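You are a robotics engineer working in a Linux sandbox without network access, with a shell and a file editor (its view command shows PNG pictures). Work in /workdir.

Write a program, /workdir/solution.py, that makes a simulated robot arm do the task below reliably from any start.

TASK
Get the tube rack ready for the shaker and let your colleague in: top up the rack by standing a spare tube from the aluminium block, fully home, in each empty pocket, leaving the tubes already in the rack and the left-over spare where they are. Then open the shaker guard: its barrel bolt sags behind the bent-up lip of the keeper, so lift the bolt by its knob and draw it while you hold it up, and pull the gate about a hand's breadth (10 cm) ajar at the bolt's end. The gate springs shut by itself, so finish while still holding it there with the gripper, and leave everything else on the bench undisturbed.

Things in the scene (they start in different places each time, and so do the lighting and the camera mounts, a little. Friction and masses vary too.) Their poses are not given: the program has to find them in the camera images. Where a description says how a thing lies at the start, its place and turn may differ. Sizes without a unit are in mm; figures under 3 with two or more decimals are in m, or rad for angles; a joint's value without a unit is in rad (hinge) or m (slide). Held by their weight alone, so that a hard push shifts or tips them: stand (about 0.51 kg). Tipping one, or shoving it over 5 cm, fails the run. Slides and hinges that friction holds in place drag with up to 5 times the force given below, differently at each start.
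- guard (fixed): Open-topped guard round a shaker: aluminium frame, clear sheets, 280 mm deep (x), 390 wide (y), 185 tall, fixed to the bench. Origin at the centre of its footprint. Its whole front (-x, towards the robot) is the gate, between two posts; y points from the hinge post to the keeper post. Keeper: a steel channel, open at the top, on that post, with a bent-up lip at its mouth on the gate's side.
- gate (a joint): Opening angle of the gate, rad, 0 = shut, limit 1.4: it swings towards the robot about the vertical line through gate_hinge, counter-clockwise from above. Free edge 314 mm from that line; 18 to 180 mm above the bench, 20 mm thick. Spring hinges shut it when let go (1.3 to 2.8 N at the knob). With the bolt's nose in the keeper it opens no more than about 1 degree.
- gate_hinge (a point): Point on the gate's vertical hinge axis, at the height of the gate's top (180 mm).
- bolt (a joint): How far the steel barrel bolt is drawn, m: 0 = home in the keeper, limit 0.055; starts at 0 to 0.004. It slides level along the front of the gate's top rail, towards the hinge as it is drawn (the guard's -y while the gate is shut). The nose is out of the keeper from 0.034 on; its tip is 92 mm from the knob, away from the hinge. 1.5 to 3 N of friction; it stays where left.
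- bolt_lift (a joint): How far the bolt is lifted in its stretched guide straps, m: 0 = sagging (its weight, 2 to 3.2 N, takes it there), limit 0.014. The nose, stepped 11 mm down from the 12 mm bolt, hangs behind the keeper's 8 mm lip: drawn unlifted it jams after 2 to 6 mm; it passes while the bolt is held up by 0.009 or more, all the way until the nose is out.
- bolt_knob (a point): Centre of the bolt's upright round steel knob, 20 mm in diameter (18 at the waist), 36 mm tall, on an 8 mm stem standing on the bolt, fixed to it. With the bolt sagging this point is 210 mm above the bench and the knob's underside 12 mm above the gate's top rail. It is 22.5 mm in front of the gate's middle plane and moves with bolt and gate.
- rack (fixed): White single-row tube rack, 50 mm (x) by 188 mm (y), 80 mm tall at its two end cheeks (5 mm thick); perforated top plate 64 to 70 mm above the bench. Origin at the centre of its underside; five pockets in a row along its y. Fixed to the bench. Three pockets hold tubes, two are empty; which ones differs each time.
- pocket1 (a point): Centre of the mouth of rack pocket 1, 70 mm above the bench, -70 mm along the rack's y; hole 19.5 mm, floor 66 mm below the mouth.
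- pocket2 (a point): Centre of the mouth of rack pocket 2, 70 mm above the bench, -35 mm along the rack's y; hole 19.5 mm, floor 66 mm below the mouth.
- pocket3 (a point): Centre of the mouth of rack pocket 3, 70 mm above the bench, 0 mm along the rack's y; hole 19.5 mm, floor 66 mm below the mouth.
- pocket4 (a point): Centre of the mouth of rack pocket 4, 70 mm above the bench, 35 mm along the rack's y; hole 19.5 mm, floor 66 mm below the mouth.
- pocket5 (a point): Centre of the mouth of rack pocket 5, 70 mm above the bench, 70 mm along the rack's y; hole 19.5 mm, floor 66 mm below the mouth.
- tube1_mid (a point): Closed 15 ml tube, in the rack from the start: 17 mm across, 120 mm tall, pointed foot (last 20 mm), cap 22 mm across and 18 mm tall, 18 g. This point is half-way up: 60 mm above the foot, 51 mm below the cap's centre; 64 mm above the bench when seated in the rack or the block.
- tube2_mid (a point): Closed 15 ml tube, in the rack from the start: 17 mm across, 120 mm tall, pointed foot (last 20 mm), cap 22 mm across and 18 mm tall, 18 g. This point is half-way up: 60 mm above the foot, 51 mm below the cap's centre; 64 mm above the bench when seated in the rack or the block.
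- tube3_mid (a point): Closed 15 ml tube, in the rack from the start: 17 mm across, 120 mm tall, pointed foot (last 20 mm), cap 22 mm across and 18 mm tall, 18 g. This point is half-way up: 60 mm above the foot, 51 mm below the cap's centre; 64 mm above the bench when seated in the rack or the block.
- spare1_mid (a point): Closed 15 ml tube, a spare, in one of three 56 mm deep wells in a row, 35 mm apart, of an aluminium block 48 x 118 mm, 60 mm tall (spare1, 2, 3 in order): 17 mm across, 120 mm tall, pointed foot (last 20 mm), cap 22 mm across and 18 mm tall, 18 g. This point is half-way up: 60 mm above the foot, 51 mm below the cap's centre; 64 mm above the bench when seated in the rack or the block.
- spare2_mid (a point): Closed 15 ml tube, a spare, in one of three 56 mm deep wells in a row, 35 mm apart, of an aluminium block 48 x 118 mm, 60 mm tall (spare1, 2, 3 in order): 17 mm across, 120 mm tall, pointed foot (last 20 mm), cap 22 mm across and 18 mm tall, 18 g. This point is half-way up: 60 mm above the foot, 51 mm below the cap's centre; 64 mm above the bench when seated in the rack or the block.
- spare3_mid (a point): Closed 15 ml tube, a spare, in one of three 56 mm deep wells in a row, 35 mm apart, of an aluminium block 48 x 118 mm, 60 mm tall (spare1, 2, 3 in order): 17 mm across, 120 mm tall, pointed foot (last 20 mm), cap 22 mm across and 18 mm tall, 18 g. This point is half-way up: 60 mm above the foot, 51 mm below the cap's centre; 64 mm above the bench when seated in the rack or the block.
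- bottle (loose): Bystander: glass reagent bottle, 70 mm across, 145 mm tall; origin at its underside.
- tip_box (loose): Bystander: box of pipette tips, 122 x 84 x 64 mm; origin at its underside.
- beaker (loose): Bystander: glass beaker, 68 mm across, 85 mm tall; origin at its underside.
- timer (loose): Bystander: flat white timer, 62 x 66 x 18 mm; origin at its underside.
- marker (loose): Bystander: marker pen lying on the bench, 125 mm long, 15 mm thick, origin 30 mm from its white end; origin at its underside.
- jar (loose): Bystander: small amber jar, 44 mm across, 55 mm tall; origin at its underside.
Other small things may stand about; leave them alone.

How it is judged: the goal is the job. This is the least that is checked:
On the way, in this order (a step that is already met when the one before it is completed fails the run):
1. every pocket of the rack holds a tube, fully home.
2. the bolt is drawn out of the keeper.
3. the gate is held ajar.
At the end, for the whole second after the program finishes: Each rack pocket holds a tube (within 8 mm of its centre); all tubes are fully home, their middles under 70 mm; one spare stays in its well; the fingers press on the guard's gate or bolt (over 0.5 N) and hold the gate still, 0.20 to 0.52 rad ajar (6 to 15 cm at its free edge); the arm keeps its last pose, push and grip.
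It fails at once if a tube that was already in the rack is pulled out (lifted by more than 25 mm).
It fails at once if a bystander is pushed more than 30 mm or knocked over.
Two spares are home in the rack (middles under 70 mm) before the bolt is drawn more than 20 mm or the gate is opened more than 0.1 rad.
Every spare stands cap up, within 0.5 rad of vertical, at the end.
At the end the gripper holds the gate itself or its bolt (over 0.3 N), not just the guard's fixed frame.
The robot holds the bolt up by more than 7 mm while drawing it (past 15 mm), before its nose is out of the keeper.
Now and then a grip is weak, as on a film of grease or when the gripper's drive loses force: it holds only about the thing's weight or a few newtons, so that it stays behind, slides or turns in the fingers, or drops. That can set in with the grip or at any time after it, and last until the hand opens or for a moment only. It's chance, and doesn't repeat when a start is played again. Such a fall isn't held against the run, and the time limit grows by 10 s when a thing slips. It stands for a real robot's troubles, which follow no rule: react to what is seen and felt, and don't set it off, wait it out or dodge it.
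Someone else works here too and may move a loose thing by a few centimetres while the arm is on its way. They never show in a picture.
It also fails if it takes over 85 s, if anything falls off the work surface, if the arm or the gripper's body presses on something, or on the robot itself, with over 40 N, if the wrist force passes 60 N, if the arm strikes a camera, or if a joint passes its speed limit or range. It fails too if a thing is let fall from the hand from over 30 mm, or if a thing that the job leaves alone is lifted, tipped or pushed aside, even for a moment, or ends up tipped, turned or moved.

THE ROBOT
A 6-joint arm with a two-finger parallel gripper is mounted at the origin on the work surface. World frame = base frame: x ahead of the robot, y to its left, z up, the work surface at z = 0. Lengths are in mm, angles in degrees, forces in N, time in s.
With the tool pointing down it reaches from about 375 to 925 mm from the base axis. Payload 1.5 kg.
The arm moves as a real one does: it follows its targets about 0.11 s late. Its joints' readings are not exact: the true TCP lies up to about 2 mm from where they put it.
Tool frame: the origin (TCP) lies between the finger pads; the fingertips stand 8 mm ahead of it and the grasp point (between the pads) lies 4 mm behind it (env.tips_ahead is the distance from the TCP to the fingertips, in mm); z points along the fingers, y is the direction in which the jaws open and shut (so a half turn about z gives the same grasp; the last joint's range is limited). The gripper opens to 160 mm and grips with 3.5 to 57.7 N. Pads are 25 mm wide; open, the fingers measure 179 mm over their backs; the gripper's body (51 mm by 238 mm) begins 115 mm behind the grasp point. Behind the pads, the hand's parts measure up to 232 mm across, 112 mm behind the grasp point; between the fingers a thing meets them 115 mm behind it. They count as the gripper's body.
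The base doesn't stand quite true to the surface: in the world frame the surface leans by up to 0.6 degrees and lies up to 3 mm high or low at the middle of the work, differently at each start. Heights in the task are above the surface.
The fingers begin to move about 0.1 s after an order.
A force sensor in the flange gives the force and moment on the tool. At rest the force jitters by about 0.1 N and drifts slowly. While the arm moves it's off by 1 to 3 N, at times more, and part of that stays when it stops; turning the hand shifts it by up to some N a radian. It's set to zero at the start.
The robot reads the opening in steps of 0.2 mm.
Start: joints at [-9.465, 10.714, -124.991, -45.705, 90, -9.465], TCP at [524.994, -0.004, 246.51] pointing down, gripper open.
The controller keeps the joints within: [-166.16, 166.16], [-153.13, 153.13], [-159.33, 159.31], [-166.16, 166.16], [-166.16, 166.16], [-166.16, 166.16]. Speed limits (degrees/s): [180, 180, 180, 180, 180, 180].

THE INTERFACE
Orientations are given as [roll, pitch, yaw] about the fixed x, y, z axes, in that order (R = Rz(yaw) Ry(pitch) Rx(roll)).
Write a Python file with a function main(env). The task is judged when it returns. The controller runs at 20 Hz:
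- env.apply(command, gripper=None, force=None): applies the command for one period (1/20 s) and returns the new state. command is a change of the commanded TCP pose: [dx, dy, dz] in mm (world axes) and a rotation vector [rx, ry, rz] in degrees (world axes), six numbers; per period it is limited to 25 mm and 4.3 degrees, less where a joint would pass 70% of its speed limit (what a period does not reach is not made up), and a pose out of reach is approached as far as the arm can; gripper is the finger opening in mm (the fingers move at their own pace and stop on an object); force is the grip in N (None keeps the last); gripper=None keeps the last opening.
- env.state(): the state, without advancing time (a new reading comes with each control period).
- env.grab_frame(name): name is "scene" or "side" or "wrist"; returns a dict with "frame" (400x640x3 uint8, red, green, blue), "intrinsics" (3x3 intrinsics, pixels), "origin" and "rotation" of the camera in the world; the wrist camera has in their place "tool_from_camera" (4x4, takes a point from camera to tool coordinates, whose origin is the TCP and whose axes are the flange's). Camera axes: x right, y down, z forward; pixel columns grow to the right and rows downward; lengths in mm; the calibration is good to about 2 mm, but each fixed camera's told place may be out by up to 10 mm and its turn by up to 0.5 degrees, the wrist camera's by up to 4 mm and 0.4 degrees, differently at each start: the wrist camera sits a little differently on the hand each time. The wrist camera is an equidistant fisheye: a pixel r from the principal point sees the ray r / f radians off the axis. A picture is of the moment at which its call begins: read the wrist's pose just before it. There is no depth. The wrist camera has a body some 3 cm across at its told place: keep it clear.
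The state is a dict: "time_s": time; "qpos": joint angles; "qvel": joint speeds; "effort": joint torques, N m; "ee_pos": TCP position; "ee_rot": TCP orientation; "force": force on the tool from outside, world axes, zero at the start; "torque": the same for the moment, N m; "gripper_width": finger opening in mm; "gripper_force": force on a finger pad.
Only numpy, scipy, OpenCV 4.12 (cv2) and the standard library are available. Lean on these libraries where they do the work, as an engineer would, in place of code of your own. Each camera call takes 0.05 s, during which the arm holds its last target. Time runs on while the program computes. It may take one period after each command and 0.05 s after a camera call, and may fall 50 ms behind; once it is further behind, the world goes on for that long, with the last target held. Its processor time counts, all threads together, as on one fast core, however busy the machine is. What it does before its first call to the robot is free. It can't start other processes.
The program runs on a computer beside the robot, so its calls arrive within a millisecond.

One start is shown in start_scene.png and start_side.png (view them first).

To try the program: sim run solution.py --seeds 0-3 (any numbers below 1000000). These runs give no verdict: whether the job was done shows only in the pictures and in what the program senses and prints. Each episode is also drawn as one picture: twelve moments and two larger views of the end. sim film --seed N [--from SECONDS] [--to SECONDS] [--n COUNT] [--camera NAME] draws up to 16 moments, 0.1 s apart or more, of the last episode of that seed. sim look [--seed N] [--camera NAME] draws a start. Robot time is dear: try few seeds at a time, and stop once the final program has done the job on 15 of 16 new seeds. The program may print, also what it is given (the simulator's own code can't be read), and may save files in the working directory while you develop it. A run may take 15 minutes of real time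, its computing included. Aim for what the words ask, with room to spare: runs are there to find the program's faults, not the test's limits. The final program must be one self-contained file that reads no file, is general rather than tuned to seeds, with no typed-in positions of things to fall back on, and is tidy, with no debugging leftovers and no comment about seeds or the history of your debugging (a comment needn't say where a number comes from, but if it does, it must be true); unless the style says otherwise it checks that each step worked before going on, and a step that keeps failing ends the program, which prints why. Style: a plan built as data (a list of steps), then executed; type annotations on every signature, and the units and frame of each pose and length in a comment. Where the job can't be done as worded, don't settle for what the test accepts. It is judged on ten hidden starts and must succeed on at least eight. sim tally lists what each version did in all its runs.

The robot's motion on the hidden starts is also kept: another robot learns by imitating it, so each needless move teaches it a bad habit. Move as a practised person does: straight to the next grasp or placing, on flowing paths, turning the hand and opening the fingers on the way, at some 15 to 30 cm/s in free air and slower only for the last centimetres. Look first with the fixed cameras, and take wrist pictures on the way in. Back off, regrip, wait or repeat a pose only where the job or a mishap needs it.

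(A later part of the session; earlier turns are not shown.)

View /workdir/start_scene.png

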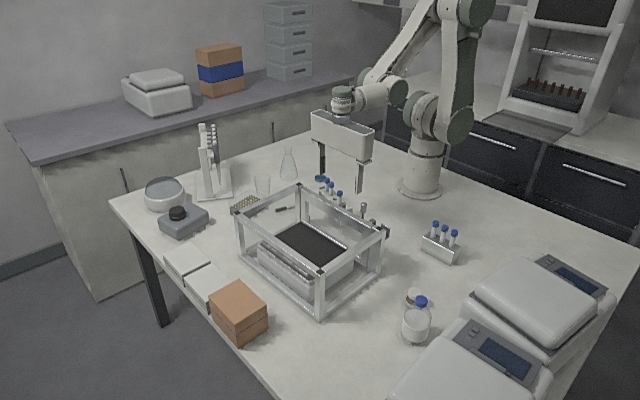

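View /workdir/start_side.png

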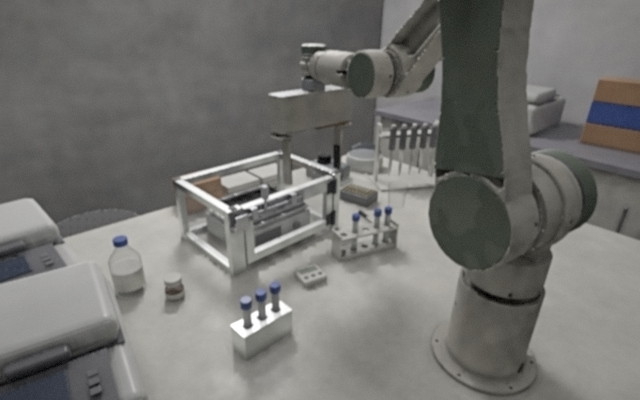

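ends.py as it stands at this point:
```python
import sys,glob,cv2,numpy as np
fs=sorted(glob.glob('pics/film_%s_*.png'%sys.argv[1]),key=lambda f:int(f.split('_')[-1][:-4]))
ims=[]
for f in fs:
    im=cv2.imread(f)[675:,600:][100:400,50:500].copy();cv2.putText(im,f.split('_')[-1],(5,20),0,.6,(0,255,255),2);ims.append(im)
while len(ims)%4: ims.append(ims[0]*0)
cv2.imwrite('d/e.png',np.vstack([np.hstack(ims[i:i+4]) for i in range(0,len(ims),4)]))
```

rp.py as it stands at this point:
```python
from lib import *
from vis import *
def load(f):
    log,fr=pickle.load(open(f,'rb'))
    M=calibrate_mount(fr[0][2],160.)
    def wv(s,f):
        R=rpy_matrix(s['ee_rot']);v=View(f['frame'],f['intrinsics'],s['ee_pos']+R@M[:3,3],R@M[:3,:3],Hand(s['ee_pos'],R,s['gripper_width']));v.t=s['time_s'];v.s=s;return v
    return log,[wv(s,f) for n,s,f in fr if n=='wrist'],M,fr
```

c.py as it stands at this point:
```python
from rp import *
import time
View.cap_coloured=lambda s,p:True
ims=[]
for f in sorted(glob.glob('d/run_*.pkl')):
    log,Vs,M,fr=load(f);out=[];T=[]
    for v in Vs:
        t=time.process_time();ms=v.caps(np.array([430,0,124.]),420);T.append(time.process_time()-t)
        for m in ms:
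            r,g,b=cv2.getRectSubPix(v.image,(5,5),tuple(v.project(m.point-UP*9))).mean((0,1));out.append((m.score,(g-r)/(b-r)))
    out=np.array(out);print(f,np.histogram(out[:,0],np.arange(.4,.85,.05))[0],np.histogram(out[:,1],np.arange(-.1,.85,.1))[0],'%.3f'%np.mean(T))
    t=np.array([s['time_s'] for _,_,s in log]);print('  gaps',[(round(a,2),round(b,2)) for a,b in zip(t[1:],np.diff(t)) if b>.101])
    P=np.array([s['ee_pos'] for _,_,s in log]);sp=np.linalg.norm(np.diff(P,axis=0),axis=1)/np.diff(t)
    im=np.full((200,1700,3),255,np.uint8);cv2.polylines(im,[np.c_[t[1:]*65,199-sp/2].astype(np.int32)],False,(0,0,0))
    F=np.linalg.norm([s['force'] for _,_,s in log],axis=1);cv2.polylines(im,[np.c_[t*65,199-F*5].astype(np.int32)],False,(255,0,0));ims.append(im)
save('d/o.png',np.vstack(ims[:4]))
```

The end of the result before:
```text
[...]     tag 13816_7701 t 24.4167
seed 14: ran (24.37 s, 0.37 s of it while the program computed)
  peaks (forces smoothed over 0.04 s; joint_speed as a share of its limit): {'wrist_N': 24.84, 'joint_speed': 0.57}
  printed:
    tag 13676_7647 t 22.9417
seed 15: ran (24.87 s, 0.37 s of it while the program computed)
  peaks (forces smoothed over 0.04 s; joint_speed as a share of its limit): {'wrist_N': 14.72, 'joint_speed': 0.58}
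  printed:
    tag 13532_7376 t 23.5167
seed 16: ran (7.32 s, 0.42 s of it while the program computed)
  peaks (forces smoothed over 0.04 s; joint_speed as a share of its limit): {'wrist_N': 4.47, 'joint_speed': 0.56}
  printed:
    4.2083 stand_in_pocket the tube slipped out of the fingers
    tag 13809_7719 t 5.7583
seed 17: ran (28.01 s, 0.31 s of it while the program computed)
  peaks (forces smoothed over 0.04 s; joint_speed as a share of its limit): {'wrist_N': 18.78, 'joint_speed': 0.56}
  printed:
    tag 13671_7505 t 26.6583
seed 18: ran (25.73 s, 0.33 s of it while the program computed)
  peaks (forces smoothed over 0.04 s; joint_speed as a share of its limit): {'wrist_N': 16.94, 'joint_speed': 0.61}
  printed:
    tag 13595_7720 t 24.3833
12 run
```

```bash
cd /workdir; ls -t pics | head -1; python3 ends.py $(ls -t pics | head -1 | cut -d_ -f2); for f in $(ls -t d/run_*.txt | head -12); do echo "$f $(grep -E "seated|posts" $f | cut -d' ' -f2- | tr '\n' ' ') | $(grep shift $f | cut -d' ' -f3,4 | tr '\n' ',') | $(grep 'knob \[' $f | tail -1 | sed 's/.*\]//') $(grep close $f | tail -1)"; done; cat > c.py <<'E'
from rp import *
for f in sorted(glob.glob('d/run_*.pkl')):
    log,fr=pickle.load(open(f,'rb'))
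    F=np.array([s['force'] for _,_,s in log]);i=np.linalg.norm(F,axis=1).argmax();print(f,log[i][2]['time_s'],F[i], 'gf', np.unique(np.round([s['gripper_force'] for _,_,s in log if 19<s['gripper_width']<22.5]),return_counts=True))
log,Vs,M,fr=load('d/run_13809_7719.pkl')
for c,g,s in log:
    if 3.3<s['time_s']<4.5: print('%.2f'%s['time_s'],s['ee_pos'],s['gripper_width'],s['gripper_force'],s['force'])
save('d/o.png',tile([v.image[100:340,200:400] for v in Vs[-10:]],5))
E
python3 c.py
```

View /workdir/d/e.png

View /workdir/d/o.png

```text
film_32_18.png
d/run_13595_7720.txt seated -1.47 seated -1.69 posts [10, 6]  | 0 0.93,0 0.99,0 0.99,0 0.99,0 0.99,0 0.99,0 0.99,0 0.92,0 0.97,0 0.90,1 0.91,1 0.84,1 0.77, |  5.74 21.03 close 19.60 [-2.06 -0.73  1.03]
d/run_13671_7505.txt seated -4.35 seated -6.09 posts [13, 6]  | 0 0.96,0 0.98,0 0.98,0 0.98,0 0.98,0 0.98,2 0.96,2 0.96,2 0.96,1 0.95,2 0.94,0 0.97,0 0.91,0 0.90, |  3.31 23.26 close 19.60 [-1.42 -0.31  1.84]
d/run_13532_7376.txt seated -0.50 seated -1.35 posts [6, 10]  | 0 1.00,0 1.00,0 0.99,0 0.99,0 0.99,0 1.00,0 0.99,0 0.99,0 0.99,0 0.99,0 0.96,0 0.94,0 0.90, |  2.21 19.92 close 19.60 [-1.31 -0.4   1.05]
d/run_13809_7719.txt  |  |  
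d/run_13816_7701.txt seated -1.79 seated -1.91 posts [8, 11]  | 0 0.95,0 0.99,0 0.98,0 0.98,0 0.98,0 0.99,0 0.98,0 0.98,0 0.97,0 0.97,0 0.97,0 0.91,0 0.89, |  4.30 21.07 close 19.60 [-0.83  0.55  0.74]
d/run_13447_7888.txt seated 2.31 seated 2.90 posts [8, 13]  | 0 0.91,0 0.99,1 0.99,0 0.99,0 0.99,0 0.99,0 0.99,0 0.99,0 0.99,0 0.99,0 0.99,0 0.97,0 0.91,0 0.98,1 0.97,1 0.93, |  -2.09 23.52 close 19.60 [-1.24  0.2   0.21]
d/run_13676_7647.txt seated 1.36 seated 1.60 posts [10, 10]  | 0 0.91,1 0.99,1 0.99,1 0.99,1 0.99,0 0.99,0 0.99,0 0.99,0 0.99,0 0.99,1 0.92,0 0.84,0 0.72, |  None 19.34 close 19.60 [-1.52  0.09  0.51]
d/run_13539_7818.txt seated 0.99 seated 1.57 posts [6, 4]  | 0 0.97,1 0.99,0 0.99,1 0.99,1 0.99,0 0.99,1 0.99,0 0.98,0 0.99,0 0.98,0 0.89,0 0.85,0 0.86, |  3.49 19.84 close 19.60 [-2.1  -0.52  1.5 ]
d/run_13927_7707.txt seated 0.11 seated -0.02 posts [11, 6]  | 0 0.99,0 0.99,0 0.99,0 0.99,0 0.99,0 1.00,0 0.99,0 0.99,0 1.00,0 0.99,0 0.98,0 0.95,2 0.79, |  4.09 20.68 close 19.60 [-0.45  1.06 -0.25]
d/run_13651_7807.txt seated 0.09 seated 0.65 posts [6, 3]  | 0 0.98,0 0.93,0 0.89,0 0.87,1 0.86,0 0.99,0 0.95,1 0.91,-2 0.83,-1 0.79,0 0.96,0 0.82,0 0.86, |  0.84 18.97 close 19.60 [-3.25 -0.25  2.52]
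d/run_13432_7474.txt seated -2.12 seated -4.19 posts [5, 9]  | 0 0.95,0 0.99,0 0.99,1 0.99,1 0.96,0 0.99,0 0.99,0 0.99,0 0.99,0 0.97,0 0.93,0 0.88,0 0.87, |  None 20.07 close 19.60 [-0.42 -0.01  0.62]
d/run_13633_7735.txt seated -2.35 seated -2.97 posts [10, 5]  | 0 0.95,0 0.99,0 0.99,0 0.99,0 0.99,0 0.99,0 0.99,0 0.99,0 0.99,0 0.98,0 0.97,0 0.91,1 0.83, |  None 18.08 close 19.60 [-2.62  0.31  1.38]
d/run_13432_7474.pkl 16.9667 [-3.56 -1.26 15.5 ] gf (array([ 3.,  5., 16., 25., 26.]), array([  5,   1, 174,   1,  70]))
d/run_13447_7888.pkl 19.525 [-3.27  1.62 14.77] gf (array([16., 25., 26.]), array([212,   1,  70]))
d/run_13532_7376.pkl 16.3167 [-1.37 -0.61 17.64] gf (array([16., 25., 26.]), array([172,   1,  70]))
d/run_13539_7818.pkl 15.9417 [-9.76  7.18 27.12] gf (array([16., 25., 26.]), array([168,   1,  68]))
d/run_13543_7633.pkl 10.5417 [  7.81 -12.82   0.29] gf (array([ 9., 10., 16., 17., 19., 20., 33., 35.]), array([48,  1, 87,  2,  1, 49,  1, 66]))
d/run_13595_7720.pkl 8.2333 [-2.24  4.8  22.06] gf (array([16., 25., 26.]), array([188,   1,  65]))
d/run_13625_7510.pkl 17.8583 [-7.22  5.42 29.63] gf (array([20., 33., 35.]), array([182,   1,  66]))
d/run_13632_7644.pkl 16.0167 [-3.39 -3.46 18.17] gf (array([20., 33., 35.]), array([162,   1,  66]))
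d/run_13633_7735.pkl 15.1333 [-7.38  5.63 24.25] gf (array([16., 25., 26.]), array([157,   1,  64]))
d/run_13637_7606.pkl 8.1 [-12.49   1.34  28.35] gf (array([ 2., 11., 20., 33., 35.]), array([  1,   1, 162,   1,  65]))
d/run_13651_7807.pkl 7.8167 [-6.13  1.41 13.76] gf (array([16., 25., 26.]), array([161,   1,  67]))
d/run_13658_7486.pkl 17.0833 [-10.16   1.72  17.37] gf (array([20., 33., 35.]), array([166,   1,  66]))
d/run_13671_7505.pkl 9.4583 [-1.27  3.18 19.07] gf (array([ 2.,  3., 16., 25., 26.]), array([  1,   1, 206,   1,  66]))
d/run_13676_7647.pkl 8.1417 [-10.27   4.96  24.07] gf (array([16., 25., 26.]), array([167,   1,  70]))
d/run_13706_7715.pkl 8.55 [-5.57  1.31 18.36] gf (array([20., 33., 35.]), array([177,   1,  66]))
d/run_13751_7887.pkl 16.6 [-3.62 13.89 23.29] gf (array([ 1.,  2., 20., 33., 35.]), array([  1,   1, 161,   1,  63]))
d/run_13809_7719.pkl 2.4083 [-3.88  5.36 -1.87] gf (array([ 1.,  2.,  3., 16.]), array([3, 1, 1, 3]))
d/run_13816_7701.pkl 8.7667 [-1.32  6.94 17.34] gf (array([16., 25., 26.]), array([182,   1,  65]))
d/run_13927_7707.pkl 17.2833 [-2.14 10.76 16.87] gf (array([16., 25., 26.]), array([179,   1,  63]))
3.31 [463.21 269.87 114.76] 50.094 0.0 [-3.17  3.27 -0.31]
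3.36 [463.77 270.02 115.37] 50.094 0.0 [-3.67  2.85  0.65]
3.41 [464.03 269.98 115.48] 50.094 0.0 [-3.33  2.98  0.57]
3.46 [463.84 269.68 115.33] 50.094 0.0 [-3.52  2.66 -0.13]
3.51 [463.72 269.59 115.3 ] 50.094 0.0 [-3.37  3.   -0.41]
3.56 [463.67 269.46 115.28] 50.094 0.0 [-3.41  3.02  0.16]
3.61 [463.65 269.39 115.26] 45.54 0.0 [-3.27  2.9  -0.2 ]
3.66 [463.62 269.33 115.24] 37.422 0.0 [-3.48  3.   -0.08]
3.71 [463.61 269.26 115.22] 27.918 0.0 [-3.32  2.82  0.03]
3.76 [463.61 269.21 115.22] 21.581999999999997 16.00828528404236 [-3.18  2.46  0.28]
3.81 [463.61 269.19 115.21] 21.581999999999997 15.99686086177826 [-3.17  2.75  0.1 ]
3.91 [463.6  269.18 115.21] 21.581999999999997 16.00091725587845 [-3.4   2.38  0.47]
3.96 [463.52 269.12 115.29] 21.779999999999998 2.749629244208336 [-3.    2.99 -0.17]
4.01 [462.84 268.73 115.92] 21.977999999999998 1.5132967382669449 [-3.3   3.16 -1.06]
4.06 [461.53 268.15 118.04] 21.977999999999998 1.4082270115613937 [-3.86  2.45 -2.71]
4.11 [460.93 267.95 122.9 ] 21.977999999999998 1.382315419614315 [-4.33  2.29 -2.04]
4.16 [461.17 268.06 130.45] 21.779999999999998 1.3402051851153374 [-3.07  2.01 -2.02]
4.21 [461.44 268.19 139.76] 11.484 0.0 [-2.93  2.33 -1.67]
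4.26 [461.71 268.3  150.51] 3.96 0.0 [-4.97  2.79 -0.77]
4.31 [464.11 269.54 162.15] 1.386 0.0 [-3.99  2.25  3.42]
4.36 [467.   270.75 168.76] 0.39599999999999996 0.0 [-2.25  4.08  4.35]
4.46 [463.16 268.99 164.76] 0.39599999999999996 0.0 [-4.95  2.78 -0.81]
```

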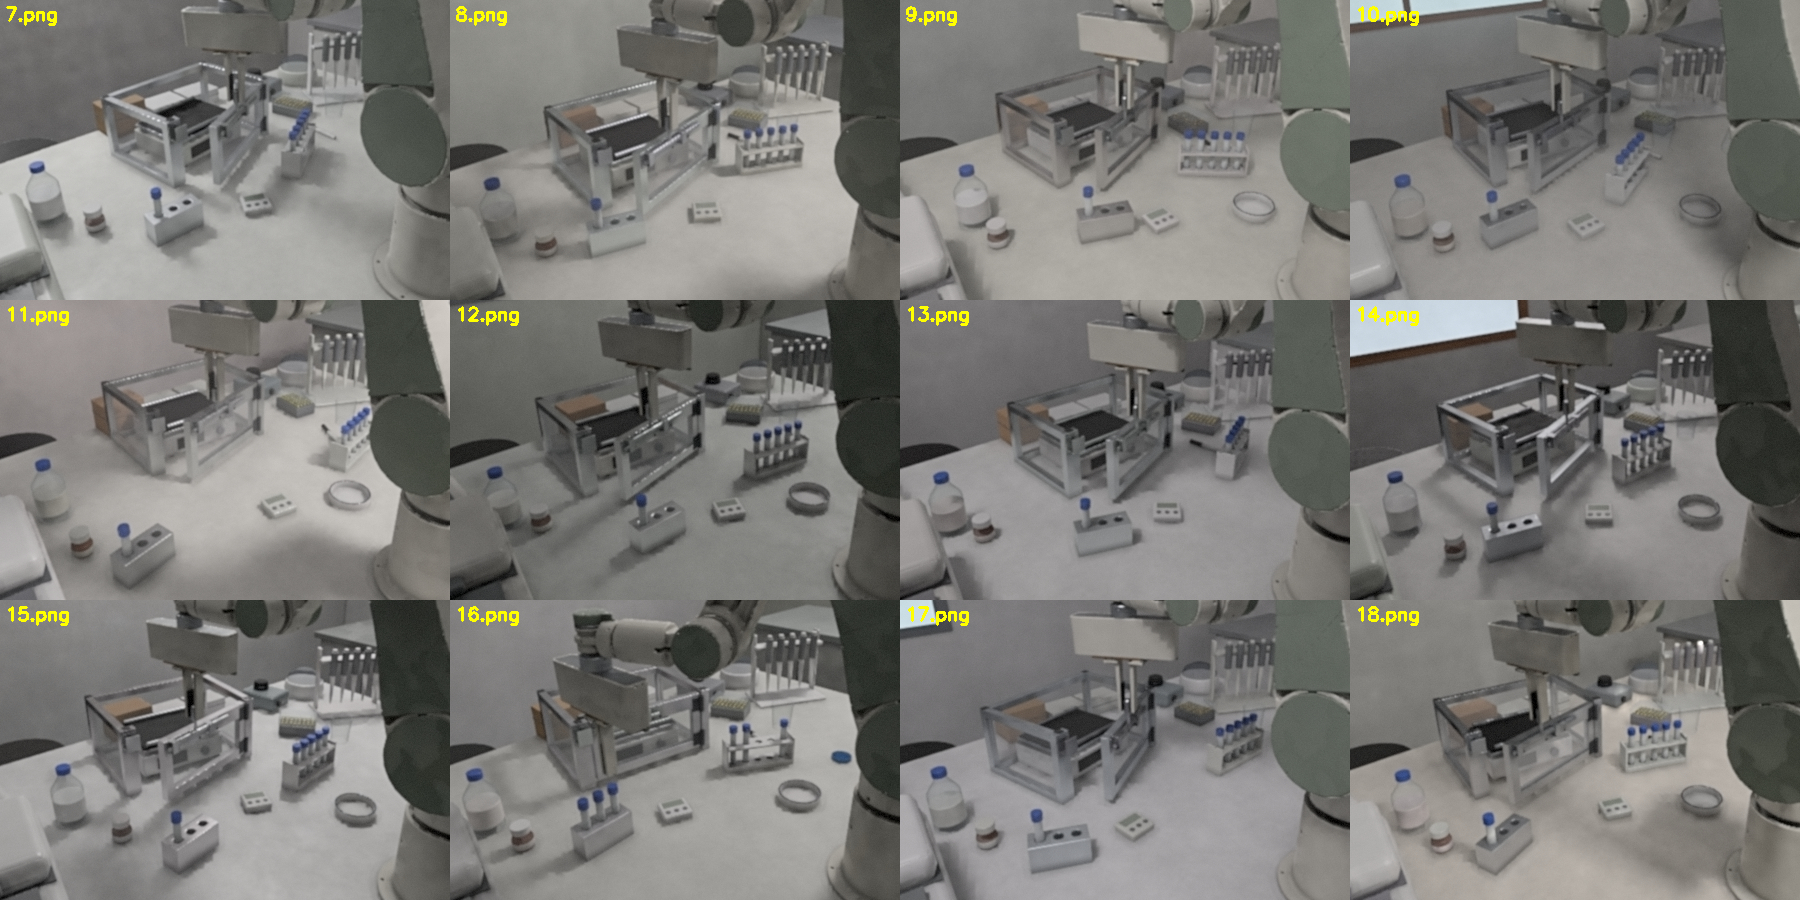

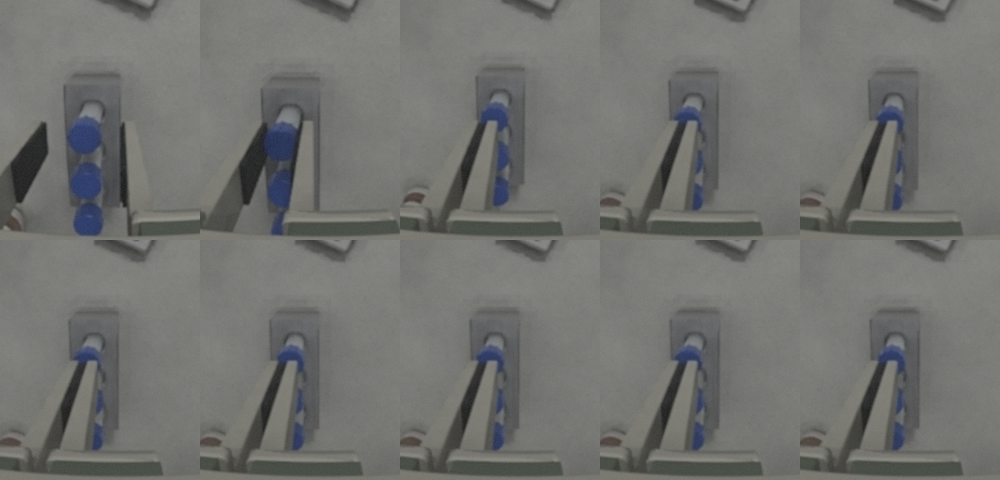

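```bash
cd /workdir; cat > c.py <<'E'
from rp import *
import sys,re,os
for f in sorted(glob.glob('d/run_*.pkl'),key=os.path.getmtime)[-int(sys.argv[1]):]:
    log,fr=pickle.load(open(f,'rb'));t0=None;ev=[]
    for c,g,s in log:
        if g!=0: t0=None;continue
        if t0 is None and s['gripper_force']>10: t0=s['time_s']
        if t0 and s['gripper_force']<14: ev.append((round(s['time_s']-t0,2),round(s['gripper_force'],1),int(s['ee_pos'][2])))
    if ev: print(f,len(ev),ev[:6],ev[-1])
E
python3 c.py 30; grep -B14 -m1 seated d/run_13539_7818.txt;  grep -B22 seated d/run_13539_7818.txt | tail -23
```

```text
d/run_13543_7633.pkl 47 [(2.9, 10.0, 251), (2.95, 9.5, 251), (3.0, 9.4, 251), (3.1, 9.4, 251), (3.15, 9.4, 251), (3.2, 9.4, 251)] (5.35, 9.4, 109)
d/run_13637_7606.pkl 2 [(1.0, 11.2, 247), (1.1, 1.9, 247)] (1.1, 1.9, 247)
d/run_13751_7887.pkl 2 [(2.65, 2.0, 253), (2.7, 1.3, 253)] (2.7, 1.3, 253)
d/run_13432_7474.pkl 6 [(2.55, 5.1, 251), (2.65, 2.7, 245), (2.7, 2.7, 241), (2.75, 2.7, 235), (2.85, 2.7, 217), (2.9, 2.7, 210)] (2.9, 2.7, 210)
d/run_13809_7719.pkl 30 [(0.2, 2.7, 115), (0.25, 1.5, 115), (0.3, 1.4, 118), (0.35, 1.4, 122), (0.4, 1.3, 130), (0.45, 0.0, 139)] (2.0, 0.0, 163)
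d/run_13671_7505.pkl 2 [(0.85, 2.8, 233), (0.95, 1.6, 248)] (0.95, 1.6, 248)
6.99 push 27.47 [0.87 0.51 0.06]
7.04 push 23.85 [ 0.74 -0.01 -1.26]
7.09 push 20.43 [ 1.02 -0.39  0.2 ]
7.14 push 17.20 [-0.61 -0.64 -0.  ]
7.19 push 14.22 [-0.49 -0.4   0.81]
7.24 push 11.59 [-0.18 -0.66  0.44]
7.29 push 9.35 [-0.23 -0.46 -0.42]
7.34 push 7.49 [ 0.67 -1.2  -0.07]
7.39 push 6.03 [ 0.69 -0.96  0.38]
7.44 push 4.95 [ 0.6  -0.97  0.19]
7.49 push 4.05 [ 0.26 -0.72  0.37]
7.54 push 2.99 [ 0.56 -0.64  0.13]
7.59 push 1.80 [ 0.61 -0.42  0.83]
7.64 push 0.99 [-6.36  2.06 16.19]
7.64 seated 0.99
14.84 push 57.03 [ 0.06 -0.47  0.5 ]
14.89 push 54.26 [-0.87 -0.48  0.48]
14.94 push 50.98 [ 0.36 -1.65 -0.18]
14.99 push 47.26 [-0.16 -1.32 -0.37]
15.04 push 43.25 [-0.29 -1.23 -0.21]
15.09 push 39.20 [-0.29 -0.79 -0.25]
15.14 push 35.16 [-0.81 -0.12 -0.21]
15.19 push 31.19 [-0.43 -0.51 -0.89]
15.24 push 27.37 [-0.37 -0.62 -0.5 ]
15.29 push 23.75 [ 0.11 -0.97 -0.61]
15.34 push 20.32 [-0.27 -0.35 -0.65]
15.39 push 17.09 [ 0.27 -0.31 -0.43]
15.44 push 14.15 [ 0.53  0.22 -0.85]
15.49 push 11.56 [ 0.07 -0.08 -0.22]
15.54 push 9.29 [ 0.1  -0.84 -0.16]
15.59 push 7.40 [-0.02  0.09 -0.61]
15.64 push 5.95 [-0.36 -0.86  0.03]
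15.69 push 4.91 [-0.31 -0.29  0.09]
15.74 push 4.04 [-0.21 -0.58 -0.08]
15.79 push 3.05 [-0.05 -0.42 -0.22]
15.84 push 1.87 [-0.56 -0.94 -0.34]
15.89 push 1.57 [-6.26  2.38 14.41]
15.89 seated 1.57
```

```bash
cd /workdir; cat > c.py <<'E'
from rp import *
import sys,re,os
ims=[]
for f in sorted(glob.glob('d/run_*.pkl'),key=os.path.getmtime):
    log,Vs,M,fr=load(f);out=[];n=0
    for v in Vs:
        if 21<v.hand.opening<22.5 and v.hand.tcp[2]>200:
            top=v.hand.tcp+UP*9;sh=top-100*UP
            rim=circle(sh,8.5);rim=rim[:,(rim[0]-sh)@(v.eye-sh)>0]
            side=np.cross(UP,v.eye-sh);side*=8.5/np.linalg.norm(side)
            o=np.concatenate([rim,segments([[sh+s*side,sh+s*side+45*UP] for s in(-1,1)],7)],1)
            m=v.locate(v.grey,o,sh,9,1,.02)
            d=(m.point-sh)@v.hand.axes;out.append('%.1f,%.1f(%.2f)'%(d[0],d[1],m.score))
            n+=1
            if n in(2,4): ims.append(np.clip(cv2.resize(v.image[170:250,265:325],None,fx=2.5,fy=2.5)*1.4,0,255).astype(np.uint8))
    print(f[6:11],' '.join(out[:12]))
save('d/o.png',tile(ims,12))
E
python3 c.py
```

View /workdir/d/o.png

```text
13543 10.1,3.6(0.65) 0.9,3.1(0.63) 1.5,9.4(0.27) -0.3,-0.4(0.63) -2.1,-1.3(0.44) -7.2,-3.6(0.39) -8.8,-3.6(0.41) 1.6,4.3(0.37) -3.0,3.2(0.20) -10.3,-5.1(0.26) 10.1,4.2(0.53) 4.7,4.5(0.67)
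13658 10.1,8.0(0.49) 9.7,-5.7(0.29) -9.2,-4.9(0.29) 0.9,0.9(0.55) -1.2,-0.3(0.37) -0.9,-1.2(0.37) -10.3,-4.5(0.26) -0.5,4.3(0.35) -3.3,-8.3(0.17) 10.1,7.5(0.45) 3.7,-3.7(0.25) 3.6,5.5(0.20)
13637 10.0,3.3(0.72) 0.1,2.0(0.67) -1.0,-4.3(0.25) -0.8,-0.8(0.68) -2.0,-1.6(0.52) -0.4,-1.1(0.57) -0.8,-0.7(0.65) -0.7,-0.4(0.58) -7.2,-2.7(0.45) -7.1,-3.1(0.44) 10.0,3.3(0.64) 2.9,3.9(0.68)
13751 10.2,5.9(0.54) 7.5,-7.5(0.28) -1.0,-1.0(0.30) 10.1,7.8(0.37) 0.5,-0.2(0.41) -7.5,-4.2(0.25) 0.7,1.5(0.27) 5.4,4.1(0.16) 0.6,-7.8(0.09) 4.0,10.1(0.44) 10.2,-5.1(0.27) 0.7,1.6(0.27)
13632 10.0,6.2(0.48) 3.3,-7.5(0.21) -0.5,-0.3(0.42) -0.3,0.5(0.49) 0.3,0.5(0.34) -7.7,-3.3(0.29) -9.0,-4.1(0.29) 1.0,-9.0(0.18) 2.7,7.0(0.32) 3.2,-5.9(0.24) -1.2,0.0(0.37) -0.6,0.8(0.48)
13625 10.1,5.5(0.55) 1.4,6.1(0.49) 10.1,-4.3(0.30) 0.6,0.8(0.64) 7.4,7.3(0.50) 0.1,0.2(0.62) 0.5,0.6(0.62) -10.2,-4.5(0.37) 9.8,-7.5(0.56) -8.1,-4.1(0.36) -9.7,-4.4(0.30) -2.7,-5.7(0.27)
13706 10.2,5.5(0.66) 1.3,9.1(0.50) -6.7,-3.1(0.40) -0.6,0.7(0.61) -0.4,0.6(0.59) -0.5,0.7(0.62) -0.4,0.8(0.65) -0.3,1.0(0.60) -0.7,4.8(0.41) -10.4,-4.6(0.28) 10.2,5.2(0.67) 4.1,7.9(0.57)
13633 10.2,7.1(0.48) 0.6,0.4(0.60) 0.9,0.5(0.62) -2.7,-0.4(0.36) -2.0,-4.2(0.28) -2.5,-6.8(0.18) 0.3,0.6(0.64) -6.2,-2.9(0.27) -2.0,4.7(0.28) -4.0,1.8(0.17)
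13432 10.1,5.4(0.55) -2.7,1.4(0.41) -3.0,0.8(0.38) -1.3,3.9(0.43) -0.1,1.2(0.31) 10.1,5.8(0.32) -3.9,3.2(0.23) -3.1,1.8(0.36) -2.5,3.7(0.38) -5.6,2.2(0.30)
13651 10.1,9.7(0.38) 1.3,0.0(0.42) -9.0,-3.7(0.36) -8.0,-3.5(0.39) -10.0,-4.1(0.31) 10.1,8.0(0.34) 0.8,0.0(0.44) 1.0,4.4(0.26) 0.3,4.0(0.31) 1.9,4.6(0.24)
13927 10.2,8.3(0.20) -10.0,9.2(0.06) 6.5,-9.6(0.23) -10.2,9.9(0.17) 1.7,-9.5(0.09) -10.2,7.9(0.15) -10.3,-6.3(0.02) 7.3,-9.8(0.11) -9.6,8.2(0.12) -10.2,7.9(0.16)
13539 10.0,5.7(0.55) -3.3,2.0(0.15) 1.1,7.0(0.07) -6.7,5.6(0.17) -10.2,0.2(0.15) 10.0,4.5(0.35) -5.8,9.7(0.11) -3.5,9.8(0.07) -7.6,5.6(0.36) -5.0,2.1(0.16)
13676 10.1,6.1(0.35) -0.6,0.5(0.40) -0.8,0.6(0.37) -1.7,0.5(0.34) -6.7,-2.0(0.27) -10.1,2.8(0.23) -1.0,0.4(0.46) -4.8,-0.2(0.30) -1.4,2.5(0.42) 1.1,5.0(0.23)
13447 0.2,-7.7(0.14) -1.1,-1.1(0.29) -0.4,2.9(0.25) -0.9,-0.8(0.30) -1.3,-1.0(0.29) -9.6,-4.0(0.30) -8.3,-3.9(0.30) 0.8,-7.5(0.09) -0.6,-1.2(0.32) -10.4,-3.8(0.18) 9.8,8.6(0.44) -10.4,-6.4(0.18)
13816 10.1,8.3(0.42) 1.0,1.4(0.61) 1.1,1.4(0.63) -5.3,-0.7(0.37) -10.2,-2.7(0.19) 10.1,6.8(0.25) 0.1,1.1(0.62) -0.4,1.2(0.59) -1.8,5.3(0.37) -10.2,-4.4(0.25)
13809 
13532 10.0,6.6(0.47) -9.8,1.9(0.28) 10.0,10.0(0.06) -4.4,6.4(0.42) -10.2,5.2(0.30) 10.0,6.0(0.48) -8.7,-0.0(0.19) 7.8,8.4(0.16) -4.9,6.7(0.49) -10.2,5.3(0.27)
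13671 10.0,8.8(0.47) 0.1,0.7(0.59) 0.1,0.9(0.66) -6.1,-2.4(0.37) -1.8,-5.6(0.24) 10.0,9.0(0.22) 8.2,-2.0(0.54) 4.0,4.8(0.25) 6.3,5.8(0.37) -1.1,3.2(0.20) -2.7,1.8(0.14)
13595 1.3,-8.2(0.19) -6.2,-3.7(0.31) -7.5,-4.2(0.36) -8.1,-4.5(0.38) -8.3,-4.5(0.31) 2.9,-8.4(0.20) -1.0,-1.8(0.34) 6.8,3.1(0.06) -0.2,-3.1(0.19) -10.2,-5.2(0.17)
```

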